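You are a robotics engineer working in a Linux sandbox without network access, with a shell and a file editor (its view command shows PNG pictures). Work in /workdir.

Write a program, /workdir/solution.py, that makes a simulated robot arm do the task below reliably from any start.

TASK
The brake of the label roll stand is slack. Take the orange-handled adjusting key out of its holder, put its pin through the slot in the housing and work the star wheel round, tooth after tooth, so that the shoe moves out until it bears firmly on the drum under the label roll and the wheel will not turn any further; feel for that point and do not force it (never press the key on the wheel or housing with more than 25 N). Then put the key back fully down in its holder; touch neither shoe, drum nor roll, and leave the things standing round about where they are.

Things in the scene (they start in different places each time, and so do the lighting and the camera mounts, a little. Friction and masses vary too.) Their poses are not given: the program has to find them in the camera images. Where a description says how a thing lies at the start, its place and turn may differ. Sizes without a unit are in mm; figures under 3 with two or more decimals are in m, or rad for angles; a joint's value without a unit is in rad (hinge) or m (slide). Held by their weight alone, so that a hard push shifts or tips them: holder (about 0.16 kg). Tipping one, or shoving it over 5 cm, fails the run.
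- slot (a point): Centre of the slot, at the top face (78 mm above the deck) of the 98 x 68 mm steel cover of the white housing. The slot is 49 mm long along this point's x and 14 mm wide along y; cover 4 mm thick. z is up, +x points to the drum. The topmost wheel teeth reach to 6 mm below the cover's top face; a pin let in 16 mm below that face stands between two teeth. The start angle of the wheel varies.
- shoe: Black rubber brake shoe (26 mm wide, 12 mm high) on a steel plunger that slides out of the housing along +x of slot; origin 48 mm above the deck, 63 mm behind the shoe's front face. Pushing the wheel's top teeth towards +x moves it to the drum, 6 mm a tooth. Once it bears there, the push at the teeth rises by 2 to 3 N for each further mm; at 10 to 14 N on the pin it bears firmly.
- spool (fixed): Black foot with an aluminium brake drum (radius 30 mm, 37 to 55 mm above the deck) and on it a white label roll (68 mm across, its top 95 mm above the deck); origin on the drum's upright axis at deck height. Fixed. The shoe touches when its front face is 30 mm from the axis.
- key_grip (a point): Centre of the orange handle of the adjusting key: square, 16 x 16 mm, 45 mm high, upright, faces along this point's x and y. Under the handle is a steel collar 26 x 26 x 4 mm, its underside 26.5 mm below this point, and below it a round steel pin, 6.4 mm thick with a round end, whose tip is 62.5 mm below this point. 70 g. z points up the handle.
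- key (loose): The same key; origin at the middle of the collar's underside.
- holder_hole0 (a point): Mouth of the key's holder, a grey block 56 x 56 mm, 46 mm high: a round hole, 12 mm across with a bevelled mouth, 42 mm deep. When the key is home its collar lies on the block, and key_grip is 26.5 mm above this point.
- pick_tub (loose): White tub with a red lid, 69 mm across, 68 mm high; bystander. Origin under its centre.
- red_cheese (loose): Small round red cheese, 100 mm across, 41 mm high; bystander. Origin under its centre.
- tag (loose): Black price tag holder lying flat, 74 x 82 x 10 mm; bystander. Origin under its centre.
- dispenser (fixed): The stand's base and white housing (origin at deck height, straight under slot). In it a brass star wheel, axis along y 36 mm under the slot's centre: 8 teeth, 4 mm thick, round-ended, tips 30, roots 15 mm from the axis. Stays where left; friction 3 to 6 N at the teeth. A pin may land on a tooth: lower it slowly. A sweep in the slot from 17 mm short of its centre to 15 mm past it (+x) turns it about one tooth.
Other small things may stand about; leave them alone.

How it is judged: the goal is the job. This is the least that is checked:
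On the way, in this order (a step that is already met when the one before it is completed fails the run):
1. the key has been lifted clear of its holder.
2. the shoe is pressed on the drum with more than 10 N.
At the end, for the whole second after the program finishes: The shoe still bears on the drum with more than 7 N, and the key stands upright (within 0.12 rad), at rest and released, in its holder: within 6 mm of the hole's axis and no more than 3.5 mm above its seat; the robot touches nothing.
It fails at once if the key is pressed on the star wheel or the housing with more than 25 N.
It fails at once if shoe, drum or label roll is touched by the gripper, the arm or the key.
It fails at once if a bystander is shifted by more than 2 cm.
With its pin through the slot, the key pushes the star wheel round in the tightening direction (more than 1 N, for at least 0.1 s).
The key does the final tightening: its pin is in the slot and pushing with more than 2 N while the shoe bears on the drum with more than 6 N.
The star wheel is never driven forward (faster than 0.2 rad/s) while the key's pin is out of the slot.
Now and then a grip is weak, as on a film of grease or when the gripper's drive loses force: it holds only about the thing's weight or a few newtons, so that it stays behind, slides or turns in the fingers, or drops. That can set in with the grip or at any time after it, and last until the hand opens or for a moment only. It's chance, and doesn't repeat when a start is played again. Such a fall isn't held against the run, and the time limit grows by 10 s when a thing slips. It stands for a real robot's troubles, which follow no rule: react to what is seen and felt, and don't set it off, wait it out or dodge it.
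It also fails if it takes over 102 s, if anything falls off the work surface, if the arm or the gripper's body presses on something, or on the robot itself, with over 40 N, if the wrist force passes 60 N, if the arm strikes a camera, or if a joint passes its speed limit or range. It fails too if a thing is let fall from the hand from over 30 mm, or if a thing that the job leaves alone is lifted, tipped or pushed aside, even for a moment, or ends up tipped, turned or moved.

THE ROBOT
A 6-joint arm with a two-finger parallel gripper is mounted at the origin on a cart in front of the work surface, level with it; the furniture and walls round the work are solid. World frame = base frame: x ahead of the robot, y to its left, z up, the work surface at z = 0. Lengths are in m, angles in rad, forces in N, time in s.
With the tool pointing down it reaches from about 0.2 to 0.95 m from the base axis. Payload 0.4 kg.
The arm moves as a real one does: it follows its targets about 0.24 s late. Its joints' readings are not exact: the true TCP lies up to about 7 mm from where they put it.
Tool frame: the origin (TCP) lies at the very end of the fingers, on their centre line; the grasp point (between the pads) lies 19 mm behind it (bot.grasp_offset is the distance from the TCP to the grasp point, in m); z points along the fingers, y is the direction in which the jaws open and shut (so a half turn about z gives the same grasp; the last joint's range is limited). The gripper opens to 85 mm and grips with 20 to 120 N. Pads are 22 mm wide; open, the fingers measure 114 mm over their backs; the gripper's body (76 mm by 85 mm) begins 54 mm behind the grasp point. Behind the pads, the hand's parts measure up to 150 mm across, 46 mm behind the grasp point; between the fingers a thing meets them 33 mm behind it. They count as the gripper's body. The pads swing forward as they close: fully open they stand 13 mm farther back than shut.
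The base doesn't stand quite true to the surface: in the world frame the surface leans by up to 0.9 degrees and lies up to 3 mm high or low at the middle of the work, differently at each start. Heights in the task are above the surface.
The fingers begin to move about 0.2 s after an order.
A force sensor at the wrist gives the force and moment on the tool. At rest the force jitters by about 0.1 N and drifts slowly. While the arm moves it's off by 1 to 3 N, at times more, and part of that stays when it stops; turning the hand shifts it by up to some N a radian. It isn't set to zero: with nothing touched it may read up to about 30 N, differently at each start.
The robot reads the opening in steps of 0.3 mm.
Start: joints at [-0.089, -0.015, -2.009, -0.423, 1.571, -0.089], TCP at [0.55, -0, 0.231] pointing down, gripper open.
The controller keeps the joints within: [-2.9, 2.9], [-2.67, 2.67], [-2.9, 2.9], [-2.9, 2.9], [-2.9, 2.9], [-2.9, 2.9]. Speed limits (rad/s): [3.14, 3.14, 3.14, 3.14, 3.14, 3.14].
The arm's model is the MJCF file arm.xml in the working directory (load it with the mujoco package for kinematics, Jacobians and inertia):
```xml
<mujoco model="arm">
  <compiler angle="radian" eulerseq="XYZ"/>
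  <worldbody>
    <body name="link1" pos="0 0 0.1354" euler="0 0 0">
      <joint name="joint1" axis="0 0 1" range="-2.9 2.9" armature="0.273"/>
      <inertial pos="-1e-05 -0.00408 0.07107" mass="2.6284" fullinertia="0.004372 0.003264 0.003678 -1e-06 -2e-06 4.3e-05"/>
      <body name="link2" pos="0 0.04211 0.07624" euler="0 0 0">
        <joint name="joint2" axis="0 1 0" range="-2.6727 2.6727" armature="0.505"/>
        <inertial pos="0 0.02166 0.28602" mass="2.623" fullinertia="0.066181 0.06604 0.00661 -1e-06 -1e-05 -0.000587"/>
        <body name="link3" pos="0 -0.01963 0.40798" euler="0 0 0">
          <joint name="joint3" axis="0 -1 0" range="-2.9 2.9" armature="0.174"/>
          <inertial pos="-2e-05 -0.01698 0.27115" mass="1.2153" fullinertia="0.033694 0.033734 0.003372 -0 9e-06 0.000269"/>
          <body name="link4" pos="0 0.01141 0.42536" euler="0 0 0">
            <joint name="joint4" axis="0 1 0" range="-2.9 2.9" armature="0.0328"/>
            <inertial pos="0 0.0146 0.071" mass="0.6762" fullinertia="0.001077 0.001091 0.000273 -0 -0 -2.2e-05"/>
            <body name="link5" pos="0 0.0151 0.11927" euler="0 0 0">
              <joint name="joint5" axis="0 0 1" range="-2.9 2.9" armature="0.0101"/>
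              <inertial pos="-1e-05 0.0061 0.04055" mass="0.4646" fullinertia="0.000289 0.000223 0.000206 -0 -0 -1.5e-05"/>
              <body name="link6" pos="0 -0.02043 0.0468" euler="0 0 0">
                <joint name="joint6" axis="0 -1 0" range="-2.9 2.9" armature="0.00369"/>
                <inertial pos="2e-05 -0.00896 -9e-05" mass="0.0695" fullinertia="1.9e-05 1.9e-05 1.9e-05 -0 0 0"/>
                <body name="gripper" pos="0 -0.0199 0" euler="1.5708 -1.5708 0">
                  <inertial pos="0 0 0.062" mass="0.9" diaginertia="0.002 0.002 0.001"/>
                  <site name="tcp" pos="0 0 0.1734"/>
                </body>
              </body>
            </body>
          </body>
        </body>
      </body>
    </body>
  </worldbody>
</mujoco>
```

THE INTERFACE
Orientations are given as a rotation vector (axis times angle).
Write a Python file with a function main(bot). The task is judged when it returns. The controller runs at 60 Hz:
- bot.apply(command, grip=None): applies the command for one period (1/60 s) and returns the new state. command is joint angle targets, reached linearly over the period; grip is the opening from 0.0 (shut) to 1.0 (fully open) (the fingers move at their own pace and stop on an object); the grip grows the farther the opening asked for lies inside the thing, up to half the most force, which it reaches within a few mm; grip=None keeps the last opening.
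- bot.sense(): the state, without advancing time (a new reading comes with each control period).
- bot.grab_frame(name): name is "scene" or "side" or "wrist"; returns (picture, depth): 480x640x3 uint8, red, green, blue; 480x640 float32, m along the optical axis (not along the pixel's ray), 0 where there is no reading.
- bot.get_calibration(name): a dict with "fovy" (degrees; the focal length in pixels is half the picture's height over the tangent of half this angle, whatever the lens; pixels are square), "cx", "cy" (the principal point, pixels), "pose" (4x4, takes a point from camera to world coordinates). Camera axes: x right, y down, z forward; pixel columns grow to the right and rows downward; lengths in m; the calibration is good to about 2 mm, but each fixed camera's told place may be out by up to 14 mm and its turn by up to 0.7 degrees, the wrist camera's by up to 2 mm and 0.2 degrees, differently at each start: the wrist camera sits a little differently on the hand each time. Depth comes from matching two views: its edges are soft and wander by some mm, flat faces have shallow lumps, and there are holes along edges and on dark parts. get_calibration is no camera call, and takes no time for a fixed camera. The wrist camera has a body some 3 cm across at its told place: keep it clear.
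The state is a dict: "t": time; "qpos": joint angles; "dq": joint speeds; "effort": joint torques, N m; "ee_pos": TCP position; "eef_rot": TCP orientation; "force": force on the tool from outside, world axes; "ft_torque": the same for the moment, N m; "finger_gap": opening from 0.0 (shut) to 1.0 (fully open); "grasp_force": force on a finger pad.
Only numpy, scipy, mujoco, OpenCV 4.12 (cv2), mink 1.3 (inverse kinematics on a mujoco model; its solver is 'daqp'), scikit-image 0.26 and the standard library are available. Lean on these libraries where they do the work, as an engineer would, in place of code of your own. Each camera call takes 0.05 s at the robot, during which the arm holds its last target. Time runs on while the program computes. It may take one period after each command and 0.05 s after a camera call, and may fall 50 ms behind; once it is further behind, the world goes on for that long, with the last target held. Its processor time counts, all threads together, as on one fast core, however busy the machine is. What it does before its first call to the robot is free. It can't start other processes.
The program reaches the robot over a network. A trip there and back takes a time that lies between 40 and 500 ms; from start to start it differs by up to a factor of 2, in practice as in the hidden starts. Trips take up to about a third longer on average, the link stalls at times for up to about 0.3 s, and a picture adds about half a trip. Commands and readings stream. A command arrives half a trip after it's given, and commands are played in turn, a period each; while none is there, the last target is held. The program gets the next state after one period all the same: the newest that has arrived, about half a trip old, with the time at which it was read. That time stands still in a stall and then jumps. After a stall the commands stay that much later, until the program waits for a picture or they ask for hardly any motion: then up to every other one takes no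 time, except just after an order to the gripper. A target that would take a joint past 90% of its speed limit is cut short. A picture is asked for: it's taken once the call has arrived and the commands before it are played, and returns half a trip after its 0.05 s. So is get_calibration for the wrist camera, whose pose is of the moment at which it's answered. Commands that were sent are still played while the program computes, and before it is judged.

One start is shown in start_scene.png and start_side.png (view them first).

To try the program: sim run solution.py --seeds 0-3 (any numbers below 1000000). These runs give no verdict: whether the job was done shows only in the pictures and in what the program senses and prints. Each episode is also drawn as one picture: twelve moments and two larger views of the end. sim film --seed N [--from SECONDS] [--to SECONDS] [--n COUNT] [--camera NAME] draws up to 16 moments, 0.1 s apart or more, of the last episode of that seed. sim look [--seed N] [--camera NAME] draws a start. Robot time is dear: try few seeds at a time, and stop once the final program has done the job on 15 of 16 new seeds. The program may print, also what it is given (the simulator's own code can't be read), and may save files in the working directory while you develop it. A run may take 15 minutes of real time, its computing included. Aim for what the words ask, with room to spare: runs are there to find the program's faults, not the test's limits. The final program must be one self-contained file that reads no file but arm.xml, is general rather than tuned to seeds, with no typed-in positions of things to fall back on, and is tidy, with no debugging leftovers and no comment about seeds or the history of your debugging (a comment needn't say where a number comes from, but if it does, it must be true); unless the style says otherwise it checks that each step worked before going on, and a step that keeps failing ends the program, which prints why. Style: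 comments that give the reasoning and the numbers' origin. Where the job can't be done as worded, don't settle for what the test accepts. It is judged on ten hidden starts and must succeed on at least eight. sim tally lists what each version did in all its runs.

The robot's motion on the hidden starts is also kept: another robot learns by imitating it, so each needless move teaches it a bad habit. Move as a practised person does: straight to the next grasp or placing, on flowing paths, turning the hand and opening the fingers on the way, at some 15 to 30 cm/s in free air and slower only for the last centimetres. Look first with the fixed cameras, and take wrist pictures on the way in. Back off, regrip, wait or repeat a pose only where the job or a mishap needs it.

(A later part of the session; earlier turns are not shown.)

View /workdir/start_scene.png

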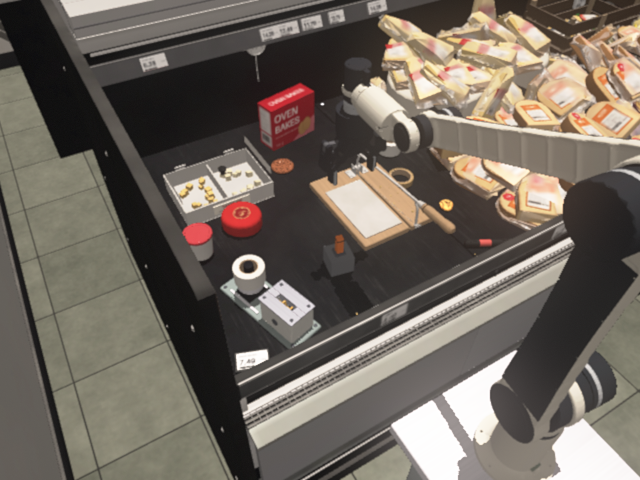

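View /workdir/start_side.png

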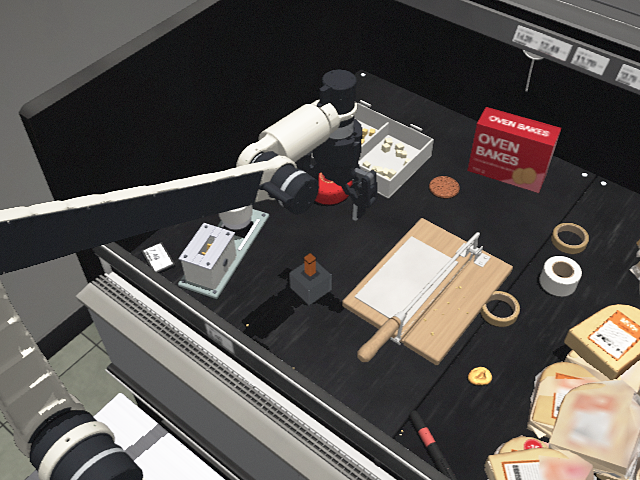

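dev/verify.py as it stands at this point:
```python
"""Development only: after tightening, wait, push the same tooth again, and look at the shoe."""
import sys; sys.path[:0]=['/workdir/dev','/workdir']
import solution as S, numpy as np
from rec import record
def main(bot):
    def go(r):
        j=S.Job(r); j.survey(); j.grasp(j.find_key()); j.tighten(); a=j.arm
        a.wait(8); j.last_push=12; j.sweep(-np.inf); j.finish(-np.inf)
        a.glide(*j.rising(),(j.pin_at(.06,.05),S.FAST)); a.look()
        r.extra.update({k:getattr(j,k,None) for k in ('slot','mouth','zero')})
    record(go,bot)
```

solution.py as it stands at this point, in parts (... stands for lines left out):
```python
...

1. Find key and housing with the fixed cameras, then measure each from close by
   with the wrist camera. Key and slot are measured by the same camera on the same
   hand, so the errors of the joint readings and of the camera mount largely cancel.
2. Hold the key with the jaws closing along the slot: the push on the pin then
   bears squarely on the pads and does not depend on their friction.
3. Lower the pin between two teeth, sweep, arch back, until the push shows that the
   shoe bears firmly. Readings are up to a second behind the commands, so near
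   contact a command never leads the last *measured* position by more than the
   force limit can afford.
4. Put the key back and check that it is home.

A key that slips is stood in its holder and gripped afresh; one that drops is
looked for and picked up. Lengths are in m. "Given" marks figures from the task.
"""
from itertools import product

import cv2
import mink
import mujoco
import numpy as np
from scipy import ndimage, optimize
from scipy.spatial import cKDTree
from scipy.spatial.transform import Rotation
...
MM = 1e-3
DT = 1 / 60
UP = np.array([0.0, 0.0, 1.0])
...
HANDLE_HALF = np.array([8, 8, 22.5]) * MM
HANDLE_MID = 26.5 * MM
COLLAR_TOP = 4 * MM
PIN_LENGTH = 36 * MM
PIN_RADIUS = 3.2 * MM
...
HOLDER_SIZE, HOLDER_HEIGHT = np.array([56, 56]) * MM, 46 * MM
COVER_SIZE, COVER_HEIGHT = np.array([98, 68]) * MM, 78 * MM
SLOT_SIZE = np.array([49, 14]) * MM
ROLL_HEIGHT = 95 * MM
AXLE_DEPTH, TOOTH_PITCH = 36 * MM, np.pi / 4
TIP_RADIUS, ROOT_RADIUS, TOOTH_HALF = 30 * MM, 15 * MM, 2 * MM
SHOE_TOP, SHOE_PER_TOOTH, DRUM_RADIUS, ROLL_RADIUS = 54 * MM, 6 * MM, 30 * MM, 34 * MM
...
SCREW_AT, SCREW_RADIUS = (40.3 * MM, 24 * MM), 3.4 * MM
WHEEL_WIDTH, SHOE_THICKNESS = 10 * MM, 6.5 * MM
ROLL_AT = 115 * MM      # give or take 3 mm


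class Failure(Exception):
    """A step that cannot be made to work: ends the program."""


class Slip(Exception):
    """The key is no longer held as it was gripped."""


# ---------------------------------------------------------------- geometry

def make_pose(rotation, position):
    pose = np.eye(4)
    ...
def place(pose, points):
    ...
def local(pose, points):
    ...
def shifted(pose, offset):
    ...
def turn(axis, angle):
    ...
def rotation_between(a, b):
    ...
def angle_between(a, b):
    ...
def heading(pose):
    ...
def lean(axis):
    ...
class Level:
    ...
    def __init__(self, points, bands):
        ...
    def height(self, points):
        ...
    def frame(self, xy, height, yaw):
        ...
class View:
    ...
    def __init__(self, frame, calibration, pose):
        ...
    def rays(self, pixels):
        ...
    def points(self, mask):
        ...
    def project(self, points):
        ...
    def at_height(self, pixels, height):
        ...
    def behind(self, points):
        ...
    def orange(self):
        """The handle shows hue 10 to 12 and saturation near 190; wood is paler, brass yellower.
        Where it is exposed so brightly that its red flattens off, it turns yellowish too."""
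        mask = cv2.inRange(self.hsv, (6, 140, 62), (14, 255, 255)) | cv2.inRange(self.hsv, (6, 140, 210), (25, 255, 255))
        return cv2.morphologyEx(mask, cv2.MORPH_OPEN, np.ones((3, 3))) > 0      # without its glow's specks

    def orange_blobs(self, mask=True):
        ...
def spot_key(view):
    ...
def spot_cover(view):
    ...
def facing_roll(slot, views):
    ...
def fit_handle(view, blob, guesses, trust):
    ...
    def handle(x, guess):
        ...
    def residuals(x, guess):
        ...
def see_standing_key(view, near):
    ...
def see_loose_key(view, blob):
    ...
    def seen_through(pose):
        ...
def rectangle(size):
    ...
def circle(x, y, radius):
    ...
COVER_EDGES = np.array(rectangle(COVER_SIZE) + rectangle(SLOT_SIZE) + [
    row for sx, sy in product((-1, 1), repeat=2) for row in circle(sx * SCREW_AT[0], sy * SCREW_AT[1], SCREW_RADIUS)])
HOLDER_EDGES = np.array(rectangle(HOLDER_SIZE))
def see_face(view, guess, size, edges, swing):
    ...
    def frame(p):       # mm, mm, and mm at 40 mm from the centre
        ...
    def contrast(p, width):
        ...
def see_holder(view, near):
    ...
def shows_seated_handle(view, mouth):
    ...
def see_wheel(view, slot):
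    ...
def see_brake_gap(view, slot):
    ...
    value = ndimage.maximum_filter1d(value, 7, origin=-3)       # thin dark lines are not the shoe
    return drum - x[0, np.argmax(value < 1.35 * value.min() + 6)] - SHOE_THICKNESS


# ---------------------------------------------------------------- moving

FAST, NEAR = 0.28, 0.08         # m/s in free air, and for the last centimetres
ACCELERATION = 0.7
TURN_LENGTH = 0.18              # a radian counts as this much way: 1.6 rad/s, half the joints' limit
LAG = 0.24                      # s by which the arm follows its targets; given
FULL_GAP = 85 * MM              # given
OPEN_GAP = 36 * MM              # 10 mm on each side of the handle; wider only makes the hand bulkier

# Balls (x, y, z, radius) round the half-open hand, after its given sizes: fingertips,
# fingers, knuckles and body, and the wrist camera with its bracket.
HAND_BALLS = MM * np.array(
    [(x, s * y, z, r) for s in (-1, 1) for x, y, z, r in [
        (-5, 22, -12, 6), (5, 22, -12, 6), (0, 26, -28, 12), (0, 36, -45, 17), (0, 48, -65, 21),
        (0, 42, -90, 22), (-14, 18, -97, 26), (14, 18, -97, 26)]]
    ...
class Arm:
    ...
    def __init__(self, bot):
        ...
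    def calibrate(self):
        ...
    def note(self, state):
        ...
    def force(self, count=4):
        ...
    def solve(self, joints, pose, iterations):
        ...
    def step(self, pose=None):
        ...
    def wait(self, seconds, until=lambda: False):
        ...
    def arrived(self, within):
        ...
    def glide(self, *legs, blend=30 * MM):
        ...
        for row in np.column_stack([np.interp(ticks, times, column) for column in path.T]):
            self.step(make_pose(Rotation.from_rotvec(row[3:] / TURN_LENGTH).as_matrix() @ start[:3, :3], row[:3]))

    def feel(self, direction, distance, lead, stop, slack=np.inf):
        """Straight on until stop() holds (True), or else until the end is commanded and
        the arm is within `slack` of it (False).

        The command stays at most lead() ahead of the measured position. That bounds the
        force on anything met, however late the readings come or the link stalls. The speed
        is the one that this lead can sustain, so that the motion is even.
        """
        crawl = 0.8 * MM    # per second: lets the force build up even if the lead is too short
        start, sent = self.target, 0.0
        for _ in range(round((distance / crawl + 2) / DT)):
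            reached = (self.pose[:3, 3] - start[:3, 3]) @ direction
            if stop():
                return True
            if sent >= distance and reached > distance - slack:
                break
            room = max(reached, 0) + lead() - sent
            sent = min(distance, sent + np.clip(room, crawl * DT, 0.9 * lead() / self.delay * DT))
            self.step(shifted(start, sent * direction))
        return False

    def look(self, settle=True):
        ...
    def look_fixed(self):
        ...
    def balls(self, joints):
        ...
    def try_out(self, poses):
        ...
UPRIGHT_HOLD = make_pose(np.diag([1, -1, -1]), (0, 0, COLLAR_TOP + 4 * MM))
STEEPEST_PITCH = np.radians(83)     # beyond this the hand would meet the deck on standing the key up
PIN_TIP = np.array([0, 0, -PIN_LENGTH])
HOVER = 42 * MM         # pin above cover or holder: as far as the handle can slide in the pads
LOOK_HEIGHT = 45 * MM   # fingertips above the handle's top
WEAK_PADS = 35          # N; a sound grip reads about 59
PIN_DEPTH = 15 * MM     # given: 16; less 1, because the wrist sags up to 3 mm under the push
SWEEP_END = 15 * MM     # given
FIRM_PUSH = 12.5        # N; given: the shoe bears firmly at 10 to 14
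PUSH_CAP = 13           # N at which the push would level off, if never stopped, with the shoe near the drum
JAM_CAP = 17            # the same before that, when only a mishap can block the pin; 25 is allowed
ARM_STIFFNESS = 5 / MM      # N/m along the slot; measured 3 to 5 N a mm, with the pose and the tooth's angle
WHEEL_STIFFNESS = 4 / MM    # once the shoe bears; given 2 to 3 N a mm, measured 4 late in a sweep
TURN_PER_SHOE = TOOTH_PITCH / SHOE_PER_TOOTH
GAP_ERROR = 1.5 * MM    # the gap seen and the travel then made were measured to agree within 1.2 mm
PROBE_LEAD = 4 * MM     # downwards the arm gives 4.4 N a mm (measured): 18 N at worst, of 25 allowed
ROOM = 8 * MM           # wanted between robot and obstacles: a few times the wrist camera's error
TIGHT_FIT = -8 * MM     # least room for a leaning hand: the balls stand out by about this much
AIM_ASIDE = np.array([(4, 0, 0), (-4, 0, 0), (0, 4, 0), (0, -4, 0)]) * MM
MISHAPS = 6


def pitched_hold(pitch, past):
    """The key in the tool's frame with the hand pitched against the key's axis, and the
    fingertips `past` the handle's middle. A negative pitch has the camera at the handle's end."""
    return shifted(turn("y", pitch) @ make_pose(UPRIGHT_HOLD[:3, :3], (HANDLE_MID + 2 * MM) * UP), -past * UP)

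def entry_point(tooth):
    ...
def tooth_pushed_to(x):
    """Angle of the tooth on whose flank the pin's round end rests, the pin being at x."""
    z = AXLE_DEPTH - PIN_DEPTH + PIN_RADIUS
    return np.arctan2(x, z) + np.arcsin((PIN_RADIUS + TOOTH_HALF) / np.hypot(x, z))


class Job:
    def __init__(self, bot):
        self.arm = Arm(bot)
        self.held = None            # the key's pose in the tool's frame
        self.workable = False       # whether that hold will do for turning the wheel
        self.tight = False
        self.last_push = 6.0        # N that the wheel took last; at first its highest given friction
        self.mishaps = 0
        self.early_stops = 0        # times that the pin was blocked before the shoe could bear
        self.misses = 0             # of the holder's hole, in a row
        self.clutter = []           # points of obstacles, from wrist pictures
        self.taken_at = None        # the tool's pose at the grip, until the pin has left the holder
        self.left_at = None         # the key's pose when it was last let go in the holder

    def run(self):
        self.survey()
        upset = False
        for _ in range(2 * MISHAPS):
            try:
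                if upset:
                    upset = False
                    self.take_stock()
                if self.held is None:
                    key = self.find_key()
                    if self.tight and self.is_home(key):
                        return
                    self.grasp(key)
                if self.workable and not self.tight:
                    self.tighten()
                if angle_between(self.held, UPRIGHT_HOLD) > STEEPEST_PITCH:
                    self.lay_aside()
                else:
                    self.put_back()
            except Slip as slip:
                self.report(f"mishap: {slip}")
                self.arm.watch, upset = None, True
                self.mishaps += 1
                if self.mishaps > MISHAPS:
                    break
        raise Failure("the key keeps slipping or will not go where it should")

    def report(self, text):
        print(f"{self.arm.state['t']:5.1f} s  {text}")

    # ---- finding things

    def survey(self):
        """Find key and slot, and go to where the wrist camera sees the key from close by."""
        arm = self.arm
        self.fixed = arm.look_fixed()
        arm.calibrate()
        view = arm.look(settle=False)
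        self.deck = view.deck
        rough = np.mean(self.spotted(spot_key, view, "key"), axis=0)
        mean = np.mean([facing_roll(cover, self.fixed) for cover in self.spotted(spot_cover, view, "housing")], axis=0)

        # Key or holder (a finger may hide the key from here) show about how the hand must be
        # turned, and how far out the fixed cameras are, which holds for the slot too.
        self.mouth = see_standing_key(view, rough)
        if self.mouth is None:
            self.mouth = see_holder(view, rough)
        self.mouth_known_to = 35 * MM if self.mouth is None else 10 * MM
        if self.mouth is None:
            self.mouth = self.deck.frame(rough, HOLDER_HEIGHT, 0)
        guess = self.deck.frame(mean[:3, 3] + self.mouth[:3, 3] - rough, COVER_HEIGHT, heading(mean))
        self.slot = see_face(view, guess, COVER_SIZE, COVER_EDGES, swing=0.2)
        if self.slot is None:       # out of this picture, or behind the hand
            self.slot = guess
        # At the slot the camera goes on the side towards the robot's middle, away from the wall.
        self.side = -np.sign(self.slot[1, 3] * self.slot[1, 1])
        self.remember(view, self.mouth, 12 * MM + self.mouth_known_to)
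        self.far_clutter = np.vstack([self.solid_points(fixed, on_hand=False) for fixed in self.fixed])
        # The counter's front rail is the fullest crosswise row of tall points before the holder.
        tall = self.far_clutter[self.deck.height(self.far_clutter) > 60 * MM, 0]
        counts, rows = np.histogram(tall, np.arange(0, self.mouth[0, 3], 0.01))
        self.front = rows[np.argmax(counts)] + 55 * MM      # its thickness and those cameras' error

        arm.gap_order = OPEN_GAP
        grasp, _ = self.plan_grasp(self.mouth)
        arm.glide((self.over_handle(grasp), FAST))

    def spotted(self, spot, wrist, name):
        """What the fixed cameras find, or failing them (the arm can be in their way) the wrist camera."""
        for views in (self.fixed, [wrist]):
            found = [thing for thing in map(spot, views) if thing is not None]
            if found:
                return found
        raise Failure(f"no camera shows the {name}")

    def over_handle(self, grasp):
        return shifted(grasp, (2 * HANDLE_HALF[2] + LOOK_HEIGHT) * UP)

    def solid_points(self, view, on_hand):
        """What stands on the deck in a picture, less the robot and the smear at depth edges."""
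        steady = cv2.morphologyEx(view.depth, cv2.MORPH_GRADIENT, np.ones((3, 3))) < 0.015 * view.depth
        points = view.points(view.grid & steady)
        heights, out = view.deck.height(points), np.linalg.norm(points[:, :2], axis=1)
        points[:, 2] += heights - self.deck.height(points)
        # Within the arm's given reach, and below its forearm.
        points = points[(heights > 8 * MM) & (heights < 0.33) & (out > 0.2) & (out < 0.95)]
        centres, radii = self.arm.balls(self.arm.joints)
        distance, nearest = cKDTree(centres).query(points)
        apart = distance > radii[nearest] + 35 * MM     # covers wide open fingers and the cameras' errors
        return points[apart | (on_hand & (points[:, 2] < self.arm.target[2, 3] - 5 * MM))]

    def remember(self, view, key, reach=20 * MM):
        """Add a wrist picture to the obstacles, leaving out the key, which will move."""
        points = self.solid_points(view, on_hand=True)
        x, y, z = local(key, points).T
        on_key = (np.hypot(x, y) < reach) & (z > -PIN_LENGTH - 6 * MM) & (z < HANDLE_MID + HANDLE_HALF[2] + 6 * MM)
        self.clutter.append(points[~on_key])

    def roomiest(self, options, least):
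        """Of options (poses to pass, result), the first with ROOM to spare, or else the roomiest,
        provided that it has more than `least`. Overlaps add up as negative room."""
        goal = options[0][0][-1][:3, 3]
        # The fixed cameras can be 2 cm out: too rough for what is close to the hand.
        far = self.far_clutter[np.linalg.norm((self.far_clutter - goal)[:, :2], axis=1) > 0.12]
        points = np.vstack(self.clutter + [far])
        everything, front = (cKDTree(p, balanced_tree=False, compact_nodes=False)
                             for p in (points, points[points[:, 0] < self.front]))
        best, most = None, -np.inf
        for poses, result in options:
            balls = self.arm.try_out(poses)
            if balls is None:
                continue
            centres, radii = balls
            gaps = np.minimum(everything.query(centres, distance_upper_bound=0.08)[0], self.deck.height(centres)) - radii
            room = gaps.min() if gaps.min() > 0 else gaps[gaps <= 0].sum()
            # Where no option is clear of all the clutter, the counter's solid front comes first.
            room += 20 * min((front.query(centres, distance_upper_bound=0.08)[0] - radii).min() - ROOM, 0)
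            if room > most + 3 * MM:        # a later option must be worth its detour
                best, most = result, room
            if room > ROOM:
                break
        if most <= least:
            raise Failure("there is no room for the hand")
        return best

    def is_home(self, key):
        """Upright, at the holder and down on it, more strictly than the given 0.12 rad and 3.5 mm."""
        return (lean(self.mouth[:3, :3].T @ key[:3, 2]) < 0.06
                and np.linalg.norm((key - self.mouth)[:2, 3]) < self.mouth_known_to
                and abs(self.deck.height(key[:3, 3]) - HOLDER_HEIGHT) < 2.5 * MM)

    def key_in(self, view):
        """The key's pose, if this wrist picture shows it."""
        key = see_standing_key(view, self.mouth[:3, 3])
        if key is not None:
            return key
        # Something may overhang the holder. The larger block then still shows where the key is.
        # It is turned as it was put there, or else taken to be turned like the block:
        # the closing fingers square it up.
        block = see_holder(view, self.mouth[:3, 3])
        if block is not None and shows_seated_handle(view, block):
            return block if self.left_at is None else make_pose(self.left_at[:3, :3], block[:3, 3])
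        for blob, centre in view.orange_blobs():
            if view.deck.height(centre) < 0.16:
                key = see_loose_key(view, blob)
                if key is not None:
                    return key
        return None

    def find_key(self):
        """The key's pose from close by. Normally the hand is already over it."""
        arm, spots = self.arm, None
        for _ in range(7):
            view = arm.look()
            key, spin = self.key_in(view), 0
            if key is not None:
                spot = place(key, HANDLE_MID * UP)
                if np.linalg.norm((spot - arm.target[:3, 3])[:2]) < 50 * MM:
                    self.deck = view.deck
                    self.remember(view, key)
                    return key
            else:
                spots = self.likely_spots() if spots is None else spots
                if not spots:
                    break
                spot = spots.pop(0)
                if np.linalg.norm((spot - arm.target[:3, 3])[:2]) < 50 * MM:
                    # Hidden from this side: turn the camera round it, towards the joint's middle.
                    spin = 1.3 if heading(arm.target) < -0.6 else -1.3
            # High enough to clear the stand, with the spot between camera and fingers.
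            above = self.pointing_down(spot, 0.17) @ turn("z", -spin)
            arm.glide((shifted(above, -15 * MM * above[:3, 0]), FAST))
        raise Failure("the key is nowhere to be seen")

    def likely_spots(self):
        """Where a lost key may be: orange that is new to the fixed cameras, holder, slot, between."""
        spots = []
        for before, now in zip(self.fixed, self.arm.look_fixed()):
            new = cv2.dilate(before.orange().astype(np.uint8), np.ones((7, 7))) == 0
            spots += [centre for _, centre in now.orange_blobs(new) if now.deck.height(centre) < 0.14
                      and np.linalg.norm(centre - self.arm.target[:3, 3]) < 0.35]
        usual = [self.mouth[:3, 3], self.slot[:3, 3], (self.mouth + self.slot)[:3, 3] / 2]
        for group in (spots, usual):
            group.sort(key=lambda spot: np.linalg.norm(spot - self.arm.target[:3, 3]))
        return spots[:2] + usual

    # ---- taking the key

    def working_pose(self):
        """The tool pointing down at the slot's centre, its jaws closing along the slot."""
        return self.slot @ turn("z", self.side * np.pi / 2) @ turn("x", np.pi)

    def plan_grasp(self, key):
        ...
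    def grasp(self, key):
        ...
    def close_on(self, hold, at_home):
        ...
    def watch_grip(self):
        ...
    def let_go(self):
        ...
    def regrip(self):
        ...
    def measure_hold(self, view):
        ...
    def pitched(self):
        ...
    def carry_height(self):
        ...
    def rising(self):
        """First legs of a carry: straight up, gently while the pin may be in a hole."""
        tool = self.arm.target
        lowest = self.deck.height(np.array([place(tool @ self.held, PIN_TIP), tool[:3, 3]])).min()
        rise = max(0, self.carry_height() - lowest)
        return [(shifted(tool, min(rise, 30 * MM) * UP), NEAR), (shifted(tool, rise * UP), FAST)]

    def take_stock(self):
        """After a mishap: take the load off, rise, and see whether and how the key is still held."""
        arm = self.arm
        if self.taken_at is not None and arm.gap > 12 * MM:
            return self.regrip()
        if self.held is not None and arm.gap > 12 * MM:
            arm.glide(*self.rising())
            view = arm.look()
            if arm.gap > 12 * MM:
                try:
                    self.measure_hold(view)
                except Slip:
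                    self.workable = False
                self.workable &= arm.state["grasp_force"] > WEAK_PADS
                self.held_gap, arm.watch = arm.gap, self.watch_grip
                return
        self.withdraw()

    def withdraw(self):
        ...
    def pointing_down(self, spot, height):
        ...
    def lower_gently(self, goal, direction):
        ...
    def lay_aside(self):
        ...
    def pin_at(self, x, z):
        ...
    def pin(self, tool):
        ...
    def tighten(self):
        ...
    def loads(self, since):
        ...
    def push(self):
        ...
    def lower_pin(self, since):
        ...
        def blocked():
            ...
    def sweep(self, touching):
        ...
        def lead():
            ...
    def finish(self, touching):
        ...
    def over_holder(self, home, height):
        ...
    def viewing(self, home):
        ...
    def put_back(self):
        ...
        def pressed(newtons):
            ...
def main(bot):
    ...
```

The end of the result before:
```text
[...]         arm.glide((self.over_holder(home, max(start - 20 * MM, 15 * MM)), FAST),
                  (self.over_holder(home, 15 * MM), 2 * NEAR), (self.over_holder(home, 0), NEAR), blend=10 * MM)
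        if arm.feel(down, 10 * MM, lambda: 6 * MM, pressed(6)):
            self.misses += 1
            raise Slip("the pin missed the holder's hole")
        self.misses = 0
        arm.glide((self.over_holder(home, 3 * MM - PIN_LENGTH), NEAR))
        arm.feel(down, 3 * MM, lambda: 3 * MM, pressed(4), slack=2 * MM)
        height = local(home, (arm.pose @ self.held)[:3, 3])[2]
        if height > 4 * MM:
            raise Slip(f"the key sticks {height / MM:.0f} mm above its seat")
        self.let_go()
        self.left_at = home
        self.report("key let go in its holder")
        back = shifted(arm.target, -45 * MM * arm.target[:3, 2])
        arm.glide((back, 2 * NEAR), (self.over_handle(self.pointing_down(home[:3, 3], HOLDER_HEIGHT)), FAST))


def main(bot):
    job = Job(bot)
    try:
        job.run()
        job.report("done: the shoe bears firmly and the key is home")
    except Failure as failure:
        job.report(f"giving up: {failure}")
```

```bash
cd /workdir && sed -n 326,374p solution.py; echo ......; sed -n 918,966p solution.py; cat dev/ed.py
```

```text


def rectangle(size):
    """Points along a rectangle's sides, each with its normal: rows (x, y, nx, ny)."""
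    a, b = size / 2
    return [(x, s * b, 0, 1) for s in (-1, 1) for x in np.arange(-a + MM, a, 2 * MM)] + \
           [(s * a, y, 1, 0) for s in (-1, 1) for y in np.arange(-b + MM, b, MM)]


def circle(x, y, radius):
    return [(x + radius * np.cos(a), y + radius * np.sin(a), np.cos(a), np.sin(a))
            for a in np.linspace(0, 2 * np.pi, 20, endpoint=False)]


COVER_EDGES = np.array(rectangle(COVER_SIZE) + rectangle(SLOT_SIZE) + [
    row for sx, sy in product((-1, 1), repeat=2) for row in circle(sx * SCREW_AT[0], sy * SCREW_AT[1], SCREW_RADIUS)])
HOLDER_EDGES = np.array(rectangle(HOLDER_SIZE))


def see_face(view, guess, size, edges, swing):
    """Frame of a level rectangular face within 35 mm and `swing` rad of a guess, or None.

    Depth finds the face whatever the shadows; its edges in the colour picture, which
    are sharp where those of the depth wander, then settle the last millimetre.
    """
    points = local(guess, view.points(view.grid))
    points = points[np.all(abs(points) < np.r_[size / 2, 10 * MM], axis=1)]
    if len(points) < 40:
        return None
    guess = shifted(guess, np.median(points[:, 2]) * guess[:3, 2])

    reach, search = int(np.linalg.norm(size) / 2 / MM) + 8, 35      # in map cells of 1 mm
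    span = np.arange(-reach - search, reach + search + 1) * MM
    x, y = np.meshgrid(span, span)
    z = local(guess, view.behind(place(guess, np.dstack([x, y, 0 * x])))[1])[..., 2]
    evidence = np.float32(abs(z) < 3 * MM) - np.float32(z < -3 * MM)    # 0 where something hides it
    x, y = x[search:-search, search:-search], y[search:-search, search:-search]
    matches = []
    for yaw in np.arange(-swing, swing, 4 * MM / size[0]):       # 2 mm at the face's ends
        outside = np.maximum(abs(x * np.cos(yaw) + y * np.sin(yaw)) - size[0] / 2,
                             abs(y * np.cos(yaw) - x * np.sin(yaw)) - size[1] / 2)
        template = np.float32(-np.sign(outside) * (abs(outside) < 7 * MM))
        _, score, _, (i, j) = cv2.minMaxLoc(cv2.matchTemplate(evidence, template, cv2.TM_CCORR))
        in_sight = abs(evidence[j:j + len(x), i:i + len(x)] * template).sum()
        matches.append((score, in_sight, abs(template).sum(), i - search, j - search, yaw))
    score, in_sight, whole, *start = max(matches)
    if in_sight < 0.3 * whole or score < 0.65 * in_sight:
        return None

......
        arm.gap_order = 0
        arm.wait(2.5, lambda: arm.gap < 19 * MM or arm.state["grasp_force"] > WEAK_PADS)
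        arm.wait(0.1)
        if not 13 * MM < arm.gap < 18 * MM:
            raise Slip(f"the fingers closed to {arm.gap / MM:.0f} mm, not on the handle's faces")
        self.held, self.workable = hold, hold is UPRIGHT_HOLD
        self.taken_at = arm.target if at_home else None
        self.held_gap, arm.watch = arm.gap, self.watch_grip
        self.report("key gripped")

    def watch_grip(self):
        """Raise Slip if the fingers fall shut or are prised apart, or if they go slack while a
        new grip is still to be had on the spot. Later a slack grip may serve as long as it holds."""
        arm = self.arm
        if self.taken_at is not None and np.linalg.norm((arm.target - self.taken_at)[:3, 3]) > 30 * MM:
            self.taken_at = None
        if abs(arm.gap - self.held_gap) > 3 * MM:
            raise Slip(f"the fingers went from {self.held_gap / MM:.0f} to {arm.gap / MM:.0f} mm")
        if self.taken_at is not None and arm.state["grasp_force"] < WEAK_PADS:
            raise Slip(f"the grip has fallen to {arm.state['grasp_force']:.0f} N")

    def let_go(self):
        arm = self.arm
        arm.watch, arm.gap_order, self.held, self.taken_at = None, OPEN_GAP, None, None
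        if not arm.wait(2.5, lambda: arm.gap > 22 * MM):
            raise Failure("the fingers do not open")

    def regrip(self):
        """The pin has not left the holder: set the key down and take hold of it again."""
        arm, tool = self.arm, self.taken_at
        zero, lifted = arm.force(8), (arm.target - tool)[2, 3]
        arm.feel(-UP, lifted, lambda: 6 * MM, lambda: (arm.force() - zero)[2] > 6)
        self.let_go()
        arm.glide((tool, NEAR))
        self.close_on(UPRIGHT_HOLD, at_home=True)

    def measure_hold(self, view):
        """Update where the key sits in the fingers.

        The pads hardly let it turn except about y, so it is first tried as it was, and
        only if that fits badly with any such turn.
        """
        tool = self.arm.seen_from
        attempts = [((0,), (0.01, 0.05, 0.01), 0.5 * MM), ((-0.6, -0.3, 0, 0.3, 0.6), (0.05, 10, 0.2), 1.5 * MM)]
        for blob, centre in view.orange_blobs():
            if np.linalg.norm(centre - place(tool, (0, 0, -20 * MM))) > 45 * MM:
                continue
            for turns, trust, allowed in attempts:
                key, misfit = fit_handle(view, blob, [tool @ self.held @ turn("y", a) for a in turns], np.array(trust))
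def edit(pairs,fn='/workdir/solution.py'):
    s=open(fn).read()
    for p in pairs:
        if len(p)==2:
            assert s.count(p[0])==1,(s.count(p[0]),p[0]); s=s.replace(*p)
        else:
            a,b,new=p; assert s.count(a)==1,(s.count(a),a); i=s.index(a); j=s.index(b,i); s=s[:i]+new+s[j:]
    open(fn,'w').write(s)
```

```bash
cd /workdir && cp solution.py dev/before_tidy.py && cat > dev/e_final.py <<'EOF'
import sys; sys.path.insert(0,'/workdir/dev')
from ed import edit
edit([
("""   shoe bears firmly. Readings are up to a second behind the commands, so near
   contact a command never leads the last *measured* position by more than the
   force limit can afford.
""","""   shoe bears firmly; the gap seen between shoe and drum tells that from a jam.
   Readings are up to a second behind the commands, so near contact a command is
   kept as close to the last *measured* position as the force limit requires.
"""),
('''    """The key is no longer held as it was gripped."""''',
 '''    """A mishap that can be put right: the key has slipped, or its pin is blocked or has missed."""'''),
("""        mask = cv2.inRange(self.hsv, (6, 140, 62), (14, 255, 255)) | cv2.inRange(self.hsv, (6, 140, 210), (25, 255, 255))
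""","""        mask = cv2.inRange(self.hsv, (6, 140, 62), (14, 255, 255))
        mask |= cv2.inRange(self.hsv, (6, 140, 210), (25, 255, 255))
"""),
("ACCELERATION = 0.7\n","ACCELERATION = 0.7              # m/s^2: full speed within 6 cm\n"),
("""        The command stays at most lead() ahead of the measured position. That bounds the
        force on anything met, however late the readings come or the link stalls. The speed
        is the one that this lead can sustain, so that the motion is even.
""","""        Once the command is lead() ahead of the measured position it only crawls. That limits
        the force on anything met, even if the readings come late or the link stalls. The speed
        is the one that this lead can sustain, so that the motion is even.
"""),
("""AIM_ASIDE = np.array([(4, 0, 0), (-4, 0, 0), (0, 4, 0), (0, -4, 0)]) * MM
MISHAPS = 6
""","""AIM_ASIDE = np.array([(4, 0, 0), (-4, 0, 0), (0, 4, 0), (0, -4, 0)]) * MM      # after missing the hole
MISHAPS = 6             # before giving up; the time limit would hardly allow more
"""),
("""        self.held = None            # the key's pose in the tool's frame
""","""        self.fixed = None           # the fixed cameras' views of the start
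        self.deck = None
        self.slot = None            # its frame, as best known
        self.side = None            # +1 or -1: which way round the hand works at the slot
        self.mouth = None           # the holder's frame, as best known
        self.mouth_known_to = None
        self.clutter = []           # points of obstacles, from wrist pictures
        self.far_clutter = None     # the same from the fixed cameras
        self.front = None           # x up to which obstacles belong to the counter's front
        self.held = None            # the key's pose in the tool's frame
        self.held_gap = None        # the fingers' opening on it
"""),
("""        self.tight = False
        self.last_push""","""        self.zero = None            # the force reading with the pin touching nothing
        self.tight = False
        self.last_push"""),
("""        self.clutter = []           # points of obstacles, from wrist pictures
        self.taken_at""","""        self.taken_at"""),
("""            gaps = np.minimum(everything.query(centres, distance_upper_bound=0.08)[0], self.deck.height(centres)) - radii
""","""            nearest = everything.query(centres, distance_upper_bound=0.08)[0]
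            gaps = np.minimum(nearest, self.deck.height(centres)) - radii
"""),
("    # ---- taking the key\n","    # ---- taking and holding the key\n"),
("""        The pads hardly let it turn except about y, so it is first tried as it was, and
        only if that fits badly with any such turn.
""","""        The pads hardly let it turn, except about y. So it is first fitted with the turn
        that it had, and only if that fits badly is it left free to turn about y.
"""),
("    def take_stock(self):","    # ---- after a mishap\n\n    def take_stock(self):"),
('''"""After a mishap: take the load off, rise,''','''"""Take the load off, rise,'''),
])
EOF
python dev/e_final.py && awk 'length>120{print FILENAME": "FNR}' solution.py; python -m pyflakes solution.py 2>/dev/null; python -c "import ast;ast.parse(open('solution.py').read())"; grep -n -i "seed\|debug\|open(" solution.py; md5sum solution.py; sim run solution.py --seeds 200-203
```

```text
1767721dfcd0ce650b96d16c48d871f9  solution.py
seed 200: ran (38.0 s, 0.57 s of it while the program computed)
  peaks (forces smoothed over 0.04 s; joint_speed as a share of its limit): {'wrist_N': 12.64, 'joint_speed': 0.39}
  printed:
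      6.2 s  key gripped
      8.5 s  the shoe is 18 mm from the drum
     13.7 s  one tooth on, at 4.3 N
     18.4 s  one tooth on, at 4.3 N
     23.5 s  one tooth on, at 4.3 N
     29.1 s  the shoe bears firmly, with 12.5 N on the pin
     35.0 s  key let go in its holder
     36.6 s  done: the shoe bears firmly and the key is home
seed 201: ran (36.18 s, 0.38 s of it while the program computed)
  peaks (forces smoothed over 0.04 s; joint_speed as a share of its limit): {'wrist_N': 13.39, 'joint_speed': 0.51}
  printed:
      5.7 s  key gripped
      8.6 s  the shoe is 14 mm from the drum
     15.3 s  one tooth on, at 4.7 N
     20.8 s  one tooth on, at 4.0 N
     26.9 s  the shoe bears firmly, with 12.6 N on the pin
     33.1 s  key let go in its holder
     34.7 s  done: the shoe bears firmly and the key is home
seed 202: ran (38.61 s, 0.52 s of it while the program computed)
  peaks (forces smoothed over 0.04 s; joint_speed as a share of its limit): {'wrist_N': 12.7, 'joint_speed': 0.45}
  printed:
      5.1 s  key gripped
      8.3 s  the shoe is 16 mm from the drum
     13.0 s  one tooth on, at 3.7 N
     17.1 s  one tooth on, at 4.3 N
     21.8 s  one tooth on, at 4.5 N
     29.4 s  the shoe bears firmly, with 12.5 N on the pin
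     35.5 s  key let go in its holder
     37.1 s  done: the shoe bears firmly and the key is home
seed 203: ran (38.1 s, 0.5 s of it while the program computed)
  peaks (forces smoothed over 0.04 s; joint_speed as a share of its limit): {'wrist_N': 12.97, 'joint_speed': 0.32}
  printed:
      5.6 s  key gripped
      8.5 s  the shoe is 13 mm from the drum
     14.6 s  one tooth on, at 4.4 N
     19.6 s  one tooth on, at 3.9 N
     29.0 s  the shoe bears firmly, with 12.5 N on the pin
     35.2 s  key let go in its holder
     36.7 s  done: the shoe bears firmly and the key is home
seed 200 drawn, picture: /workdir/pics/film_63_200.png
seed 201 drawn, picture: /workdir/pics/film_63_201.png
seed 202 drawn, picture: /workdir/pics/film_63_202.png
seed 203 drawn, picture: /workdir/pics/film_63_203.png
4 run
```

View /workdir/pics/film_63_200.png

View /workdir/pics/film_63_201.png

View /workdir/pics/film_63_202.png

View /workdir/pics/film_63_203.png

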